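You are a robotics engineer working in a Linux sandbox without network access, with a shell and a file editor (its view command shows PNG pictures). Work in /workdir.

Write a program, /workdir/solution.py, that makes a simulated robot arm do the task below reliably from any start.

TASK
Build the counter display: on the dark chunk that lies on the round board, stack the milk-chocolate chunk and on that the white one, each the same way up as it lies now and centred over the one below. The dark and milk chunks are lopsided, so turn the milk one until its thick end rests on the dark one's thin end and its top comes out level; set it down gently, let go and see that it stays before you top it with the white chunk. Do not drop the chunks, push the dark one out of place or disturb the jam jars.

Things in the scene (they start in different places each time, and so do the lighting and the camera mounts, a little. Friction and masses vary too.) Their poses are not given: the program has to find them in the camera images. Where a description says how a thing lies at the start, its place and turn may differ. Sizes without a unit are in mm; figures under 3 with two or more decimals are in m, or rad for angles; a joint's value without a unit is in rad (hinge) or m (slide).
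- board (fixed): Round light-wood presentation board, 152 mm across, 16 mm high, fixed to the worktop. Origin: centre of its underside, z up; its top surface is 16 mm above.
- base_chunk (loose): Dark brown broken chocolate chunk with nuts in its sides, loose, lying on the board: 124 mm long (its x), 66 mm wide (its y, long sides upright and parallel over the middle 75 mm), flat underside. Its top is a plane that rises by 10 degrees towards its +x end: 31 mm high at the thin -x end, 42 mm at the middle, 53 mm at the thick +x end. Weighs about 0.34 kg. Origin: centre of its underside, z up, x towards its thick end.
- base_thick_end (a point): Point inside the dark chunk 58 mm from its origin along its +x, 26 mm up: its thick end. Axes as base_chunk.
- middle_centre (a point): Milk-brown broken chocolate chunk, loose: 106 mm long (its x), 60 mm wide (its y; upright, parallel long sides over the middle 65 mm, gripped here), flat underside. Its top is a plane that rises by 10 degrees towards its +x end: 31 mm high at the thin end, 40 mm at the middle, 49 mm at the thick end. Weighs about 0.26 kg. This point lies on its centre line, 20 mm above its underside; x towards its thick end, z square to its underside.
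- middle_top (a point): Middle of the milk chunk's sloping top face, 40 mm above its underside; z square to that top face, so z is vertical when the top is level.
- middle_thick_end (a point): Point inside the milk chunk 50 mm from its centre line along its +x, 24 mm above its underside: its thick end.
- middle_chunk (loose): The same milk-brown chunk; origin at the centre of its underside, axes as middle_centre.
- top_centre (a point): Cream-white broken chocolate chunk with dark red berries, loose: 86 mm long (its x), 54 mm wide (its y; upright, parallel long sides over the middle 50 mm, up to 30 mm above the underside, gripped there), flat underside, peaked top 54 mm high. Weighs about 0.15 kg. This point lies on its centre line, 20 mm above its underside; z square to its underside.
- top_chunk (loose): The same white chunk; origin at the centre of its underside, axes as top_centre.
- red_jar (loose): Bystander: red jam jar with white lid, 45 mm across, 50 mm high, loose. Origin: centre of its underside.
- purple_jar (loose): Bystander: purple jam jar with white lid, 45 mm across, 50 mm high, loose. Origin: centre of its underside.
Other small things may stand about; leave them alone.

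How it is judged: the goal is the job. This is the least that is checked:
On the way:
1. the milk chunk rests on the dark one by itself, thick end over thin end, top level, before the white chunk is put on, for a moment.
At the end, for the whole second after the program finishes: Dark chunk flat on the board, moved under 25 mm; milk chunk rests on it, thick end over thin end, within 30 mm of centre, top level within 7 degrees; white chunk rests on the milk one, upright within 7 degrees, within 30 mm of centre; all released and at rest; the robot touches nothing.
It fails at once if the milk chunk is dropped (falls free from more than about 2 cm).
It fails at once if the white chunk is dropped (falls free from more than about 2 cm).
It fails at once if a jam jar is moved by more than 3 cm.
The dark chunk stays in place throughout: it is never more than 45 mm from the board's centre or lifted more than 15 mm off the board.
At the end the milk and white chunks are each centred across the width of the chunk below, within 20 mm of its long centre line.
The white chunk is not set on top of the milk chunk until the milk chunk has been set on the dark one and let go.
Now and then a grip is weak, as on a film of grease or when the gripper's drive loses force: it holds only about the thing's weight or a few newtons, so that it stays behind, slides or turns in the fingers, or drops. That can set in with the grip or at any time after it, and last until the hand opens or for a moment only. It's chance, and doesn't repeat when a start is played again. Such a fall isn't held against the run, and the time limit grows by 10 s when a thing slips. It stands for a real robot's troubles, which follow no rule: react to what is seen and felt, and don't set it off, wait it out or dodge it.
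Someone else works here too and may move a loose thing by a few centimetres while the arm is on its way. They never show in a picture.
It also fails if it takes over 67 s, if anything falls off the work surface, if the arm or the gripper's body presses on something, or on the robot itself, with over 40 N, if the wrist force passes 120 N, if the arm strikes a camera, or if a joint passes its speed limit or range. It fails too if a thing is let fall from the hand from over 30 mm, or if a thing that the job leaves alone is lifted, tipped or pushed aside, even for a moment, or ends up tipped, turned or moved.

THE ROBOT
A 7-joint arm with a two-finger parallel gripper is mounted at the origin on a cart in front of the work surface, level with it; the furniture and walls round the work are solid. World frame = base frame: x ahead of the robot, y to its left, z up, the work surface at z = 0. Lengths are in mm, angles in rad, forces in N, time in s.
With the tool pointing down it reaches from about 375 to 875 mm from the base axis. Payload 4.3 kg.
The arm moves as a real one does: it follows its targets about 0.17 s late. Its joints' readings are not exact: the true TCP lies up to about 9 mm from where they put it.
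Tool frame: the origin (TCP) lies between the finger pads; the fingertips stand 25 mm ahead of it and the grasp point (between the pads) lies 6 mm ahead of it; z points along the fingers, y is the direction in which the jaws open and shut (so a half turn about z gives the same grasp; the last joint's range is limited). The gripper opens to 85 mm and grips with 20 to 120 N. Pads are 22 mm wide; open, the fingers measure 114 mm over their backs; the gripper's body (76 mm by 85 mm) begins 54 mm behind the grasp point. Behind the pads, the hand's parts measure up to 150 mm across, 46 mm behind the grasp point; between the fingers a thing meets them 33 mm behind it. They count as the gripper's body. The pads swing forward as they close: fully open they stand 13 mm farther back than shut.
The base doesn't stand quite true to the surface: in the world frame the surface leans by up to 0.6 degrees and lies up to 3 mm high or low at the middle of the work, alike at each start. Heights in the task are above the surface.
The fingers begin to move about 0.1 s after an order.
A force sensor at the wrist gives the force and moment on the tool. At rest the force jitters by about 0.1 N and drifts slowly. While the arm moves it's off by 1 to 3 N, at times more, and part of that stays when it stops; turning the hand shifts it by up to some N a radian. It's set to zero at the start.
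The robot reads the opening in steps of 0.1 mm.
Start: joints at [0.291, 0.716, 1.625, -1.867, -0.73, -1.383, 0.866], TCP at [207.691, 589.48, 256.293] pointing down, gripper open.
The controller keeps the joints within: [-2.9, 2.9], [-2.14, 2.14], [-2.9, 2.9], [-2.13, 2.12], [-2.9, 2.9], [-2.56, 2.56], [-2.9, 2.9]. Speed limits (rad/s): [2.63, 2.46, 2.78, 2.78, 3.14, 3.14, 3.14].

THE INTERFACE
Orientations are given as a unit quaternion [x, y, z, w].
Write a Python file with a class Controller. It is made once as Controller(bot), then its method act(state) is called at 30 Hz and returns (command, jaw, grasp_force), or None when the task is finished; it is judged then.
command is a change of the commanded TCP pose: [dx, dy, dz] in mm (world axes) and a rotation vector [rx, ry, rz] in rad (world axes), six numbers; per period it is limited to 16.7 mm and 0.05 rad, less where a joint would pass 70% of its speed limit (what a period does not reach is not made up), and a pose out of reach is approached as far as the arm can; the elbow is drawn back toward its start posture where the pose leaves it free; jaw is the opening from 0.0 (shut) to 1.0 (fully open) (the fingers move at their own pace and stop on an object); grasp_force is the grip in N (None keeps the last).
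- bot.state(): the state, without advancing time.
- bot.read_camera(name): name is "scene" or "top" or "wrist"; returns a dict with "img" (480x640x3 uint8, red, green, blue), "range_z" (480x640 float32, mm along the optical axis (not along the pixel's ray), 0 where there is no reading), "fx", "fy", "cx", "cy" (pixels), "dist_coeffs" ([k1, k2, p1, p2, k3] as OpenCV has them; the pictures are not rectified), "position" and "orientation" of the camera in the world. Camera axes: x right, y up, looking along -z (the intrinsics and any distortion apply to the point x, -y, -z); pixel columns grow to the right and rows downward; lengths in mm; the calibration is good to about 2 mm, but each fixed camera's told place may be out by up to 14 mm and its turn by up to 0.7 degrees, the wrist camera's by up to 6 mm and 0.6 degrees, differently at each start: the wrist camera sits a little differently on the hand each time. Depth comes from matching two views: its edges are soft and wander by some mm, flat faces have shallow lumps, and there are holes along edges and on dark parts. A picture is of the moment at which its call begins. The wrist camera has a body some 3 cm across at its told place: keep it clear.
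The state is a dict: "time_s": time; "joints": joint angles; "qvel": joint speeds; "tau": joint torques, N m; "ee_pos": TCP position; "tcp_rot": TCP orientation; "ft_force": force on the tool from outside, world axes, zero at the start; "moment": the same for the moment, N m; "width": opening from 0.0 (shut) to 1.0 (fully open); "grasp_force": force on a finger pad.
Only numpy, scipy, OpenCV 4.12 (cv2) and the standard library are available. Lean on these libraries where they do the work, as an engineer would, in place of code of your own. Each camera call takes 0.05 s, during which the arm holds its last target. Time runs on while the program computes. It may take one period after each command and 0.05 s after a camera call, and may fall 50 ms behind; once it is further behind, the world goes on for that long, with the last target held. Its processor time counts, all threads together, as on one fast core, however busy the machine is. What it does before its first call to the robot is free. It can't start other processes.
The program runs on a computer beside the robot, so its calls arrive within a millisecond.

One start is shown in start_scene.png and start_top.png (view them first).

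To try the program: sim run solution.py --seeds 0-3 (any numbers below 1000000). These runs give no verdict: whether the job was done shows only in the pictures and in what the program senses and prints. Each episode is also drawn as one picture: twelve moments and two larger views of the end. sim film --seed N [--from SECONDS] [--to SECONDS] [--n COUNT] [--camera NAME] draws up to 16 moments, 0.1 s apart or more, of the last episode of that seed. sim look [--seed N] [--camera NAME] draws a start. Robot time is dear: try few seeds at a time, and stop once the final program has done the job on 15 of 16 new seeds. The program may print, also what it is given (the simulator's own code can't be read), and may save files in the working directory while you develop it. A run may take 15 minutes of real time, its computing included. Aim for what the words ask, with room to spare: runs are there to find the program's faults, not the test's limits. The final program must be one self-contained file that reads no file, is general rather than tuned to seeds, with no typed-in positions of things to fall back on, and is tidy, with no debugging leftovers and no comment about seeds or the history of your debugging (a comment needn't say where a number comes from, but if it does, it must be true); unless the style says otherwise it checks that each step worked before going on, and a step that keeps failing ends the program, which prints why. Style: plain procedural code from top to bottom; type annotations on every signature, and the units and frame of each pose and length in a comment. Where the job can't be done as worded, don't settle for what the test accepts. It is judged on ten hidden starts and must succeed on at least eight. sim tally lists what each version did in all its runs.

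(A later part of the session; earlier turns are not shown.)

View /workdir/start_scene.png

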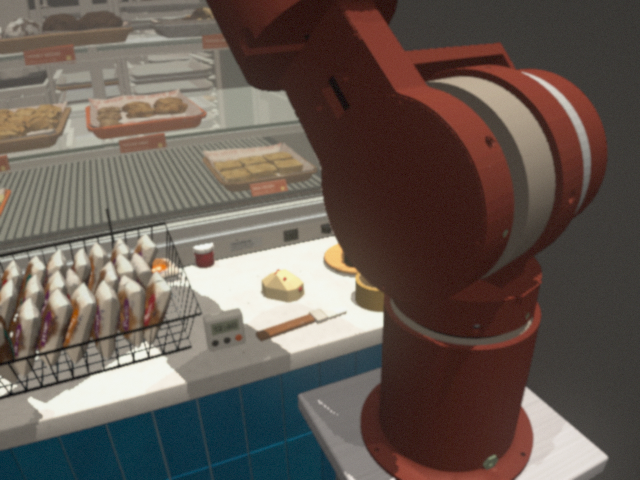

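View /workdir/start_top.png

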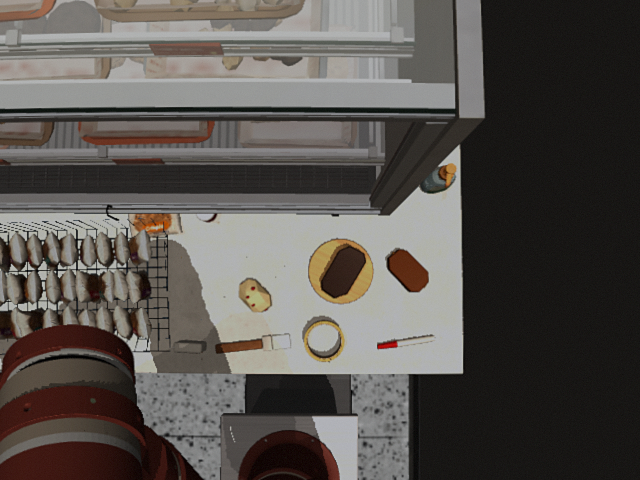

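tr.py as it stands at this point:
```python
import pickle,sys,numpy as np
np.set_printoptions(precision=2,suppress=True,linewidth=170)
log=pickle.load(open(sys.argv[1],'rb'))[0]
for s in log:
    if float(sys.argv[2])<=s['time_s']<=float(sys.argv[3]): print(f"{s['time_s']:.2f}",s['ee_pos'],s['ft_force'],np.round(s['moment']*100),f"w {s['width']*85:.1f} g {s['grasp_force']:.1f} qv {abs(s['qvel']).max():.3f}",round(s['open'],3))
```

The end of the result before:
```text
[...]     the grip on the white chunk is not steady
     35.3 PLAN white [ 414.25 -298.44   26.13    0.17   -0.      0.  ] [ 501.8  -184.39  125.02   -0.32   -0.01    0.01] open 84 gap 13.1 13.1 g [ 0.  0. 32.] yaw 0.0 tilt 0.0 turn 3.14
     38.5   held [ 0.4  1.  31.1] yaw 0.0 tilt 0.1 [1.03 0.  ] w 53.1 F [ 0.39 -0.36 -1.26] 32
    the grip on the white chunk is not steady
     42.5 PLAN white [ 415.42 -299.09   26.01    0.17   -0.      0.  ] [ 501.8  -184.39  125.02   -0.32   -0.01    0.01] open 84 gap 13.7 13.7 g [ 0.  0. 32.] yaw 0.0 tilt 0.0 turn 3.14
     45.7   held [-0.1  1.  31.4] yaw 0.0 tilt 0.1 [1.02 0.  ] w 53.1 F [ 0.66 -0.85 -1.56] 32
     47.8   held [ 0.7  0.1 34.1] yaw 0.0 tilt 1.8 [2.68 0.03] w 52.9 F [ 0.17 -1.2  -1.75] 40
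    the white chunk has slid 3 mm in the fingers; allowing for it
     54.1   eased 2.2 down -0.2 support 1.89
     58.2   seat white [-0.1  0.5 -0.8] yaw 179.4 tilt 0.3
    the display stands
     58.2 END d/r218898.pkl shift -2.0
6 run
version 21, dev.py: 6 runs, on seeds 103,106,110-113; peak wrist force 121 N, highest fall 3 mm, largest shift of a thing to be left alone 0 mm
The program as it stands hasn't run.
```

```bash
cd /workdir && awk '/^seed 110:/,/^seed 111:/' out.txt | awk '($1>15 && $1<39) || $1+0==0' | cut -c1-170; awk '/^seed 111:/,/^seed 112:/' out.txt | awk '($1>6 && $1<19)'| cut -c1-190; awk '/^seed 103:/,/^seed 106:/' out.txt | awk '($1>32) '| cut -c1-150; python3 tr.py d/r218849.pkl 26.8 28.6 | cut -c1-120
```

```text
seed 110: ran (66.68 s, 2.72 s of it while the program computed)
  peaks (forces smoothed over 0.04 s; joint_speed as a share of its limit): {'wrist_N': 49.15, 'joint_speed': 0.56}
  printed:
      0.0   search dark False [506.9 -76.9  13.4] yaw 1.8 tilt 0.0 0.63
      0.0   search milk False [ 411.  -278.2   -1.1] yaw -110.6 tilt 0.1 0.93
      0.0   search white False [489.1  74.5  -4.3] yaw 18.4 tilt 0.0 0.72
    the milk chunk slips in the fingers
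     15.9 move 0.6 [ 431.71 -283.1    47.69    1.25   -0.      0.  ] err [3.01 0.01]  [-0.01  0.23 -2.26]
     15.9   refine milk [ 435.5 -280.2   16.8] yaw -108.1 tilt 0.4 0.77 moved [0.77 0.  ]
     15.9   held [ 3.8  0.3 32.9] yaw -180.0 tilt 0.1 [0.81 0.  ] w 59.3 F [-0.01  0.23 -2.26] 33
    the grip on the milk chunk is not steady
     16.7 move 0.7 [ 431.08 -282.88   36.13    1.25   -0.      0.  ] err [3.85 0.01]  [-0.22  0.   -2.39]
     18.4 move 1.6 [ 431.08 -282.88   24.13    1.25   -0.      0.  ] err [5.62 0.  ] TOUCH [-3.87  3.29 24.06]
     19.9 move 1.0 [ 431.35 -282.63   91.7     1.25   -0.      0.  ] err [2.09 0.  ]  [-0.18  0.4   0.12]
     19.9   refine milk [ 432.6 -279.8   -2.9] yaw -108.3 tilt 0.2 1.0 moved [0.77 0.  ]
     19.9 PLAN milk [ 431.75 -282.63   29.15    1.25   -0.      0.  ] [522.25 -86.09  88.14   0.27   0.05  -0.17] open 85 gap 29.2 29.2 g [ 3.  0. 32.] yaw 180.0 tilt 0.0
     20.6 move 0.8 [ 431.91 -282.62   91.15    1.25   -0.      0.  ] err [1.29 0.  ]  q [ 0.25 -2.   -1.51] [ 0.25 -2.   -1.5 ]
     20.6   refine milk [ 432.  -279.6   -2.9] yaw -107.6 tilt 0.2 1.0 moved [0.58 0.01]
     23.0 move 0.6 [ 431.27 -282.38   46.87    1.26    0.      0.  ] err [3.13 0.01]  [ 0.11  0.34 -2.07]
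     23.0   refine milk [ 434.9 -279.9   16.9] yaw -107.5 tilt 0.3 0.77 moved [0.58 0.  ]
     23.0   held [ 3.3  0.3 32. ] yaw -180.0 tilt 0.1 [0.6 0. ] w 59.3 F [ 0.11  0.34 -2.07] 33
    the grip on the milk chunk is not steady
     23.8 move 0.7 [ 430.66 -282.16   35.24    1.26    0.      0.01] err [3.84 0.01]  [-0.25  0.48 -2.8 ]
     25.5 move 1.6 [ 430.66 -282.16   23.24    1.26    0.      0.01] err [5.69 0.  ] TOUCH [-3.65  3.94 25.72]
     26.9   refine milk [ 432.1 -279.5   -2.8] yaw -108.4 tilt 0.1 1.0 moved [0.91 0.01]
     26.9 PLAN milk [ 431.2  -282.37   29.15    1.25   -0.      0.  ] [522.25 -86.09  88.14   0.27   0.05  -0.17] open 85 gap 29.3 29.3 g [ 3.  0. 32.] yaw 180.0 tilt 0.0
     27.7 move 0.8 [ 431.35 -282.36   91.15    1.25   -0.      0.  ] err [0.82 0.  ]  q [ 0.25 -2.   -1.51] [ 0.25 -2.   -1.5 ]
     27.7   refine milk [ 431.4 -279.4   -2.9] yaw -108.2 tilt 0.2 1.0 moved [0.66 0.  ]
     29.2 move 1.2 [ 430.59 -282.24   29.14    1.25   -0.      0.  ] err [2.3 0. ]  [-0.22  0.5   0.02]
     30.2 move 0.6 [ 430.04 -280.75   46.3     1.25    0.      0.  ] err [3.11 0.01]  [ 0.48  0.58 -0.08]
     30.2   refine milk [ 433.3 -277.5   36.7] yaw -108.1 tilt 10.3 -1.69 moved [19.61  0.18]
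    the milk chunk does not sit in the fingers as it should
     31.1 move 0.7 [ 429.39 -280.51   34.4     1.25    0.      0.01] err [3.8  0.01]  [-0.45  0.04  0.24]
     33.9   refine milk [ 431.5 -279.1   -3. ] yaw -108.1 tilt 0.3 0.7 moved [5.13 0.  ]
     33.9   held [ 1.9  0.8 26.1] yaw -180.0 tilt 0.1 [5.13 0.  ] w 59.7 F [-1.    0.52  0.9 ] 7
     35.4   refine milk [ 431.4 -279.5   -2.9] yaw -108.4 tilt 0.2 1.0 moved [0.47 0.01]
     35.4 PLAN milk [ 430.54 -282.34   29.14    1.25    0.      0.  ] [522.25 -86.09  88.14   0.27   0.05  -0.17] open 85 gap 29.3 29.9 g [ 3.  0. 32.] yaw 180.0 tilt 0.0
     36.1 move 0.8 [ 430.78 -282.37   91.14    1.25    0.      0.  ] err [1.12 0.  ]  q [ 0.25 -2.   -1.51] [ 0.25 -2.   -1.51]
     36.1   refine milk [ 431.5 -279.6   -2.9] yaw -108.6 tilt 0.3 1.0 moved [0.13 0.  ]
     38.5 move 0.6 [ 430.17 -281.79   46.35    1.25    0.      0.01] err [3.1  0.01]  [-0.17  0.52 -1.96]
     38.5   refine milk [ 433.8 -279.5   16.9] yaw -108.5 tilt 0.2 0.74 moved [0.79 0.  ]
     38.5   held [ 3.1  0.5 31.4] yaw 180.0 tilt 0.1 [0.8 0. ] w 59.3 F [-0.17  0.52 -1.96] 33
    the display stands
seed 111: ran (63.06 s, 2.69 s of it while the program computed)
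      7.0 move 1.1 [ 429.57 -286.76   89.24   -0.75   -0.06   -0.06] err [4.7  0.01]  q [-0.03 -1.98  0.27] [-0.03 -1.98  0.28]
      7.0   refine milk [ 432.  -289.3   -4.5] yaw -43.6 tilt 0.3 1.0 moved [0.38 0.01]
     10.1 move 0.6 [ 432.93 -289.86   44.78   -0.76   -0.06   -0.06] err [2.05 0.01]  [-0.8  -0.87 -1.5 ]
     10.1   refine milk [ 431.2 -292.2   15.3] yaw -43.6 tilt 0.5 0.76 moved [3.48 0.  ]
     10.1   held [-3.3  3.5 31. ] yaw 0.0 tilt 4.6 [3.48 0.  ] w 59.3 F [-0.8  -0.87 -1.5 ] 33
     10.8 move 0.7 [ 432.44 -289.62   32.59   -0.76   -0.06   -0.06] err [2.38 0.01]  [-0.94 -0.86 -1.99]
     12.5 move 1.6 [ 432.44 -289.62   20.59   -0.76   -0.06   -0.06] err [6.38 0.  ] TOUCH [-5.33  3.69 34.68]
     13.9   refine milk [ 430.6 -292.7   -4.5] yaw -43.4 tilt 0.2 1.0 moved [0.35 0.  ]
     13.9 PLAN milk [ 448.7  -309.78   27.57   -0.76   -0.     -0.  ] [ 454.21 -123.67   82.53   -2.45    0.11   -0.14] open 85 gap 7.4 7.4 g [25.  0. 32.] yaw 0.0 tilt 0.0 turn 3.14
     15.3 move 1.4 [ 448.49 -309.63   89.57   -0.76   -0.     -0.  ] err [0.78 0.  ]  q [ 0.19 -1.9   0.41] [ 0.18 -1.9   0.4 ]
     15.3   refine milk [ 431.3 -292.4   -5.2] yaw -43.4 tilt 0.3 0.99 moved [0.96 0.  ]
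     18.5 move 0.6 [ 450.39 -308.86   44.38   -0.75   -0.     -0.01] err [3.05 0.01]  [-0.85 -0.76 -1.35]
     18.5   refine milk [ 431.7 -295.7   12.5] yaw -43.2 tilt 2.5 0.43 moved [4.46 0.03]
     18.5   held [-25.4   4.   33.4] yaw -0.0 tilt 1.8 [4.54 0.03] w 59.3 F [-0.85 -0.76 -1.35] 33
seed 103: stopped at 47.15 s: the force at the wrist passed 120 N (47.15 s, 1.97 s of it while the program computed)
  peaks (forces smoothed over 0.04 s; joint_speed as a share of its limit): {'wrist_N': 121.3, 'joint_speed': 0.56}; upsets: ['middle_chunk was moved 
  printed:
     32.3 move 1.7 [ 505.41 -150.84  117.77    0.43    0.     -0.01] err [6.25 0.  ] TOUCH [-2.    1.16 13.86]
     35.6   eased 3.3 down -2.0 support 2.98
     35.6   refine white [ 504.7 -152.2   92.1] yaw 23.3 tilt 0.1 0.7 moved [0.76 0.02]
     35.6   refine white [ 504.3 -152.    92. ] yaw 23.2 tilt 0.2 0.7 moved [0.45 0.  ]
     35.7   refine white [ 504.1 -152.1   92. ] yaw 23.3 tilt 0.2 0.68 moved [0.19 0.  ]
     35.8   refine white [ 504.1 -152.1   92. ] yaw 23.3 tilt 0.2 0.69 moved [0.05 0.  ]
     35.9   refine white [ 504.2 -152.1   92. ] yaw 23.6 tilt 0.2 0.69 moved [0.08 0.01]
     36.0   refine white [ 504.1 -152.1   92. ] yaw 23.5 tilt 0.2 0.68 moved [0.1 0. ]
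     36.1   refine white [ 503.9 -152.1   92. ] yaw 23.6 tilt 0.2 0.68 moved [0.15 0.  ]
     36.1   refine white [ 503.9 -152.2   92. ] yaw 23.5 tilt 0.2 0.69 moved [0.07 0.  ]
     36.2   refine white [ 503.5 -152.3   91.9] yaw 23.4 tilt 0.3 0.66 moved [0.44 0.  ]
     36.3   refine white [ 502.5 -152.8   91.7] yaw 23.6 tilt 0.3 0.66 moved [1.12 0.  ]
    the white chunk is sliding; catching it
     37.3   refine white [ 497.  -155.2   90.4] yaw 23.5 tilt 0.3 0.46 moved [6.18 0.  ]
     38.6   eased 1.0 down -0.2 support 0.39
     38.6   refine white [ 497.1 -155.3   90.4] yaw 23.8 tilt 0.3 0.46 moved [0.15 0.01]
     38.7   refine white [ 497.  -155.3   90.5] yaw 23.4 tilt 0.4 0.46 moved [0.13 0.01]
     38.8   refine white [ 497.2 -155.4   90.3] yaw 23.5 tilt 0.4 0.46 moved [0.22 0.  ]
     38.9   refine white [ 497.2 -155.3   89.4] yaw 23.3 tilt 0.4 0.47 moved [0.93 0.  ]
     38.9   refine white [ 497.3 -155.4   89.3] yaw 23.5 tilt 0.4 0.5 moved [0.2 0. ]
     39.0   refine white [ 497.4 -155.4   89.2] yaw 23.5 tilt 0.4 0.48 moved [0.09 0.  ]
     39.1   refine white [ 497.2 -155.6   89.3] yaw 23.4 tilt 0.4 0.48 moved [0.26 0.  ]
     39.2   refine white [ 497.1 -155.7   89.2] yaw 23.3 tilt 0.4 0.5 moved [0.14 0.  ]
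     39.3   refine white [ 497.2 -155.7   89.2] yaw 23.4 tilt 0.4 0.49 moved [0.06 0.  ]
     39.4   refine white [ 497.1 -155.7   89.2] yaw 23.3 tilt 0.4 0.49 moved [0.06 0.  ]
     39.4   refine white [ 497.1 -155.6   89.2] yaw 23.3 tilt 0.4 0.49 moved [0.05 0.  ]
     39.5   refine white [ 497.1 -155.7   89.2] yaw 23.5 tilt 0.5 0.49 moved [0.1 0. ]
     39.6   refine white [ 497.  -155.6   89.2] yaw 23.2 tilt 0.5 0.48 moved [0.1  0.01]
     39.7   refine white [ 497.2 -155.7   89.2] yaw 23.3 tilt 0.4 0.48 moved [0.15 0.  ]
     39.8   refine white [ 497.1 -155.8   89.2] yaw 23.5 tilt 0.4 0.49 moved [0.05 0.  ]
     39.9   refine white [ 497.1 -155.8   89.2] yaw 23.6 tilt 0.4 0.49 moved [0.03 0.  ]
     39.9   refine white [ 497.1 -155.7   89.1] yaw 23.5 tilt 0.4 0.49 moved [0.12 0.  ]
     40.0   refine white [ 497.1 -155.7   89.1] yaw 23.4 tilt 0.4 0.5 moved [0.07 0.  ]
     40.1   refine white [ 497.1 -155.7   89.1] yaw 23.1 tilt 0.4 0.5 moved [0.04 0.01]
     40.2   refine white [ 496.6 -155.9   89. ] yaw 23.4 tilt 0.4 0.49 moved [0.52 0.01]
     40.3   refine white [ 495.6 -156.5   88.8] yaw 23.7 tilt 0.4 0.44 moved [1.14 0.01]
     40.4   refine white [ 494.1 -157.2   88.4] yaw 23.7 tilt 0.4 0.45 moved [1.79 0.  ]
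    the white chunk is sliding; catching it
     41.0 move 0.4 [ 504.71 -151.96  110.68    0.42   -0.     -0.01] err [5.9 0. ] TOUCH [-6.2   3.58 54.82]
     41.0   refine white [ 489.1 -159.6   87.3] yaw 23.5 tilt 0.5 0.36 moved [5.59 0.  ]
     42.7   eased 1.4 down 0.0 support 3.4
     42.7   refine white [ 489.  -159.5   87.4] yaw 22.9 tilt 0.6 0.36 moved [0.14 0.02]
     42.8   refine white [ 489.  -159.6   87.4] yaw 23.6 tilt 0.6 0.36 moved [0.14 0.01]
     42.9   refine white [ 489.  -159.6   87.4] yaw 23.1 tilt 0.6 0.36 moved [0.06 0.01]
     43.0   refine white [ 489.1 -159.6   87.4] yaw 23.3 tilt 0.7 0.36 moved [0.13 0.  ]
     43.1   refine white [ 489.1 -159.6   87.4] yaw 23.3 tilt 0.7 0.37 moved [0.03 0.  ]
     43.1   refine white [ 489.1 -159.7   87.4] yaw 23.6 tilt 0.7 0.37 moved [0.05 0.  ]
     43.2   refine white [ 489.2 -159.6   87.3] yaw 23.7 tilt 0.8 0.37 moved [0.08 0.  ]
     43.3   refine white [ 489.1 -159.6   87.3] yaw 23.4 tilt 0.8 0.37 moved [0.1  0.01]
     43.4   refine white [ 488.7 -159.8   87.3] yaw 23.3 tilt 0.8 0.38 moved [0.46 0.  ]
     43.5   refine white [ 487.8 -160.3   87.1] yaw 23.4 tilt 0.8 0.38 moved [1.07 0.  ]
     43.6   refine white [ 486.1 -161.    86.8] yaw 22.9 tilt 0.8 0.37 moved [1.82 0.01]
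    the white chunk is sliding; catching it
     44.3 move 0.5 [ 504.84 -151.67  110.37    0.42   -0.     -0.01] err [5.75 0.  ] TOUCH [-2.24 -2.1  49.48]
     44.3   refine white [ 480.4 -162.5   85.8] yaw 23.2 tilt 0.8 0.31 moved [5.92 0.  ]
     45.3   refine white [ 481.  -163.3  108.6] yaw 24.3 tilt 0.9 0.33 moved [0.41 0.01]
     45.3   refine white [ 483.4 -161.2  110.9] yaw -155.7 tilt 5.4 0.29 moved [3.76 0.08]
     45.3   held [-26.4   0.2  30.5] yaw 0.0 tilt 1.3 [0.45 0.01] w 52.9 F [ 0.09 -0.52 -0.71] 32
     45.3   stack milk False [0. 0. 0.] 0.012
    the milk chunk is no longer where it was
seed 106: ran (54.11 s, 2.19 s of it while the program computed)
26.81 [ 432.42 -282.93   89.44] [0.07 0.43 0.1 ] [-1. -1.  1.] w 82.0 g 0.0 qv 0.092 82.0
26.84 [ 432.64 -282.95   90.74] [0.15 0.09 0.43] [-2. -1.  0.] w 82.0 g 0.0 qv 0.063 82.0
26.88 [ 432.72 -282.93   91.56] [0.34 0.02 0.36] [-1. -1.  1.] w 82.0 g 0.0 qv 0.041 82.0
26.91 [ 432.63 -282.87   91.95] [0.21 0.28 0.15] [-2. -0.  1.] w 82.0 g 0.0 qv 0.025 82.0
27.17 [ 431.85 -282.5    91.98] [-0.12  0.4  -0.08] [-2. -1.  1.] w 82.0 g 0.0 qv 0.002 85.0
27.20 [ 431.83 -282.49   91.98] [-0.03  0.39 -0.04] [-1. -0.  0.] w 82.0 g 0.0 qv 0.002 85.0
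27.23 [ 431.83 -282.48   91.97] [-0.11  0.48 -0.13] [-2. -0.  1.] w 82.0 g 0.0 qv 0.003 85.0
27.27 [ 431.82 -282.45   91.97] [-0.17  0.39  0.04] [-2. -0.  0.] w 84.5 g 0.0 qv 0.006 85.0
27.30 [ 431.82 -282.4    91.96] [-0.23  0.45 -0.07] [-2. -1.  1.] w 84.9 g 0.0 qv 0.008 85.0
27.33 [ 431.82 -282.33   91.94] [-0.15  0.41 -0.04] [-2. -0.  1.] w 85.1 g 0.0 qv 0.012 85.0
27.37 [ 431.82 -282.25   91.93] [-0.16  0.29 -0.01] [-2. -0.  2.] w 85.1 g 0.0 qv 0.013 85.0
27.40 [ 431.82 -282.16   91.91] [-0.14  0.27 -0.09] [-1.  0.  1.] w 85.1 g 0.0 qv 0.040 85.0
27.43 [ 431.81 -282.08   91.89] [-0.15  0.42 -0.13] [-1. -1.  1.] w 85.1 g 0.0 qv 0.041 85.0
27.47 [ 431.81 -281.99   91.88] [0.02 0.47 0.12] [-2. -1.  0.] w 85.1 g 0.0 qv 0.029 85.0
27.50 [ 431.81 -281.9    91.86] [-0.13  0.47  0.07] [-1. -1.  1.] w 85.1 g 0.0 qv 0.032 85.0
27.53 [ 431.8  -281.82   91.85] [-0.19  0.57  0.02] [-2. -1.  1.] w 85.1 g 0.0 qv 0.033 85.0
27.57 [ 431.8  -281.74   91.83] [-0.14  0.36  0.01] [-1. -0.  1.] w 85.1 g 0.0 qv 0.027 85.0
27.60 [ 431.78 -281.65   91.78] [-0.09  0.38 -0.01] [-1. -0.  1.] w 85.1 g 0.0 qv 0.022 85.0
27.63 [ 431.69 -281.64   91.71] [-0.09  0.35 -0.11] [-0. -1.  1.] w 85.1 g 0.0 qv 0.017 85.0
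27.67 [ 431.52 -281.71   91.63] [-0.27  0.17 -0.25] [-1. -0.  1.] w 85.1 g 0.0 qv 0.012 85.0
27.75 [ 430.88 -282.17   91.45] [-0.06  0.07 -0.04] [-2. -1.  1.] w 85.1 g 0.0 qv 0.017 85.0
27.78 [ 430.63 -282.38   91.4 ] [-0.17  0.51 -0.  ] [-2. -2.  1.] w 85.1 g 0.0 qv 0.016 85.0
27.82 [ 430.43 -282.55   91.36] [-0.34  0.62 -0.23] [-2.  0.  2.] w 85.1 g 0.0 qv 0.012 85.0
27.85 [ 430.38 -282.71   91.33] [ 0.01  0.3  -0.16] [-2.  0.  1.] w 85.1 g 0.0 qv 0.015 85.0
27.88 [ 430.5  -282.85   91.32] [-0.06  0.31 -0.05] [-2. -0.  1.] w 85.1 g 0.0 qv 0.022 85.0
27.92 [ 430.67 -282.94   91.31] [-0.01  0.38 -0.16] [-1. -2.  1.] w 85.1 g 0.0 qv 0.017 85.0
27.95 [ 430.81 -283.     91.32] [0.16 0.4  0.03] [-1. -1.  1.] w 85.1 g 0.0 qv 0.011 85.0
27.98 [ 430.89 -283.01   91.31] [0.14 0.2  0.09] [-1. -0.  1.] w 85.1 g 0.0 qv 0.004 85.0
28.02 [ 430.93 -283.02   91.31] [0.02 0.28 0.04] [-1. -1.  1.] w 85.1 g 0.0 qv 0.001 85.0
28.05 [ 430.95 -283.03   91.31] [-0.    0.31  0.04] [-2. -0.  0.] w 85.1 g 0.0 qv 0.003 85.0
28.08 [ 431.02 -283.04   91.3 ] [-0.05  0.16 -0.03] [-2.  0.  1.] w 85.1 g 0.0 qv 0.010 85.0
28.12 [ 431.19 -283.     91.22] [0.02 0.4  0.02] [-1.  0.  0.] w 85.1 g 0.0 qv 0.023 85.0
28.15 [ 431.46 -282.95   90.99] [0.14 0.48 0.15] [-0.  0.  1.] w 85.1 g 0.0 qv 0.043 85.0
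28.18 [ 431.82 -282.91   90.55] [0.08 0.62 0.29] [-1. -1.  1.] w 85.1 g 0.0 qv 0.064 85.0
28.22 [ 432.13 -282.8    89.77] [-0.23  0.21  0.14] [-1. -1.  1.] w 85.1 g 0.0 qv 0.088 85.0
28.25 [ 432.31 -282.57   88.57] [-0.07  0.02  0.41] [-1. -2.  1.] w 85.1 g 0.0 qv 0.111 85.0
28.28 [ 432.31 -282.22   86.94] [-0.15 -0.35  0.39] [-1. -2.  0.] w 85.1 g 0.0 qv 0.129 85.0
28.32 [ 432.11 -281.86   84.92] [-0.14 -0.09  0.92] [ 0. -2. -0.] w 85.1 g 0.0 qv 0.140 85.0
28.35 [ 431.76 -281.61   82.62] [ 0.   -0.18  0.74] [-1. -1.  1.] w 85.1 g 0.0 qv 0.146 85.0
28.38 [ 431.31 -281.48   80.11] [0.02 0.03 0.48] [-1. -1.  1.] w 85.1 g 0.0 qv 0.149 85.0
28.42 [ 430.83 -281.41   77.49] [0.17 0.05 0.1 ] [-1. -1.  1.] w 85.1 g 0.0 qv 0.151 85.0
28.45 [ 430.39 -281.33   74.83] [ 0.12 -0.16  0.22] [-1. -1.  0.] w 85.1 g 0.0 qv 0.154 85.0
28.48 [ 430.06 -281.23   72.19] [-0.12 -0.13  0.23] [-2. -1.  1.] w 85.1 g 0.0 qv 0.154 85.0
28.52 [ 429.85 -281.1    69.61] [-0.12  0.1   0.28] [-2. -1.  1.] w 85.1 g 0.0 qv 0.155 85.0
28.55 [ 429.76 -280.98   67.13] [-0.37  0.36 -0.15] [-1. -1.  1.] w 85.1 g 0.0 qv 0.157 85.0
28.58 [ 429.78 -280.88   64.76] [-0.6   0.49  0.13] [-0. -1.  1.] w 85.1 g 0.0 qv 0.154 85.0
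```

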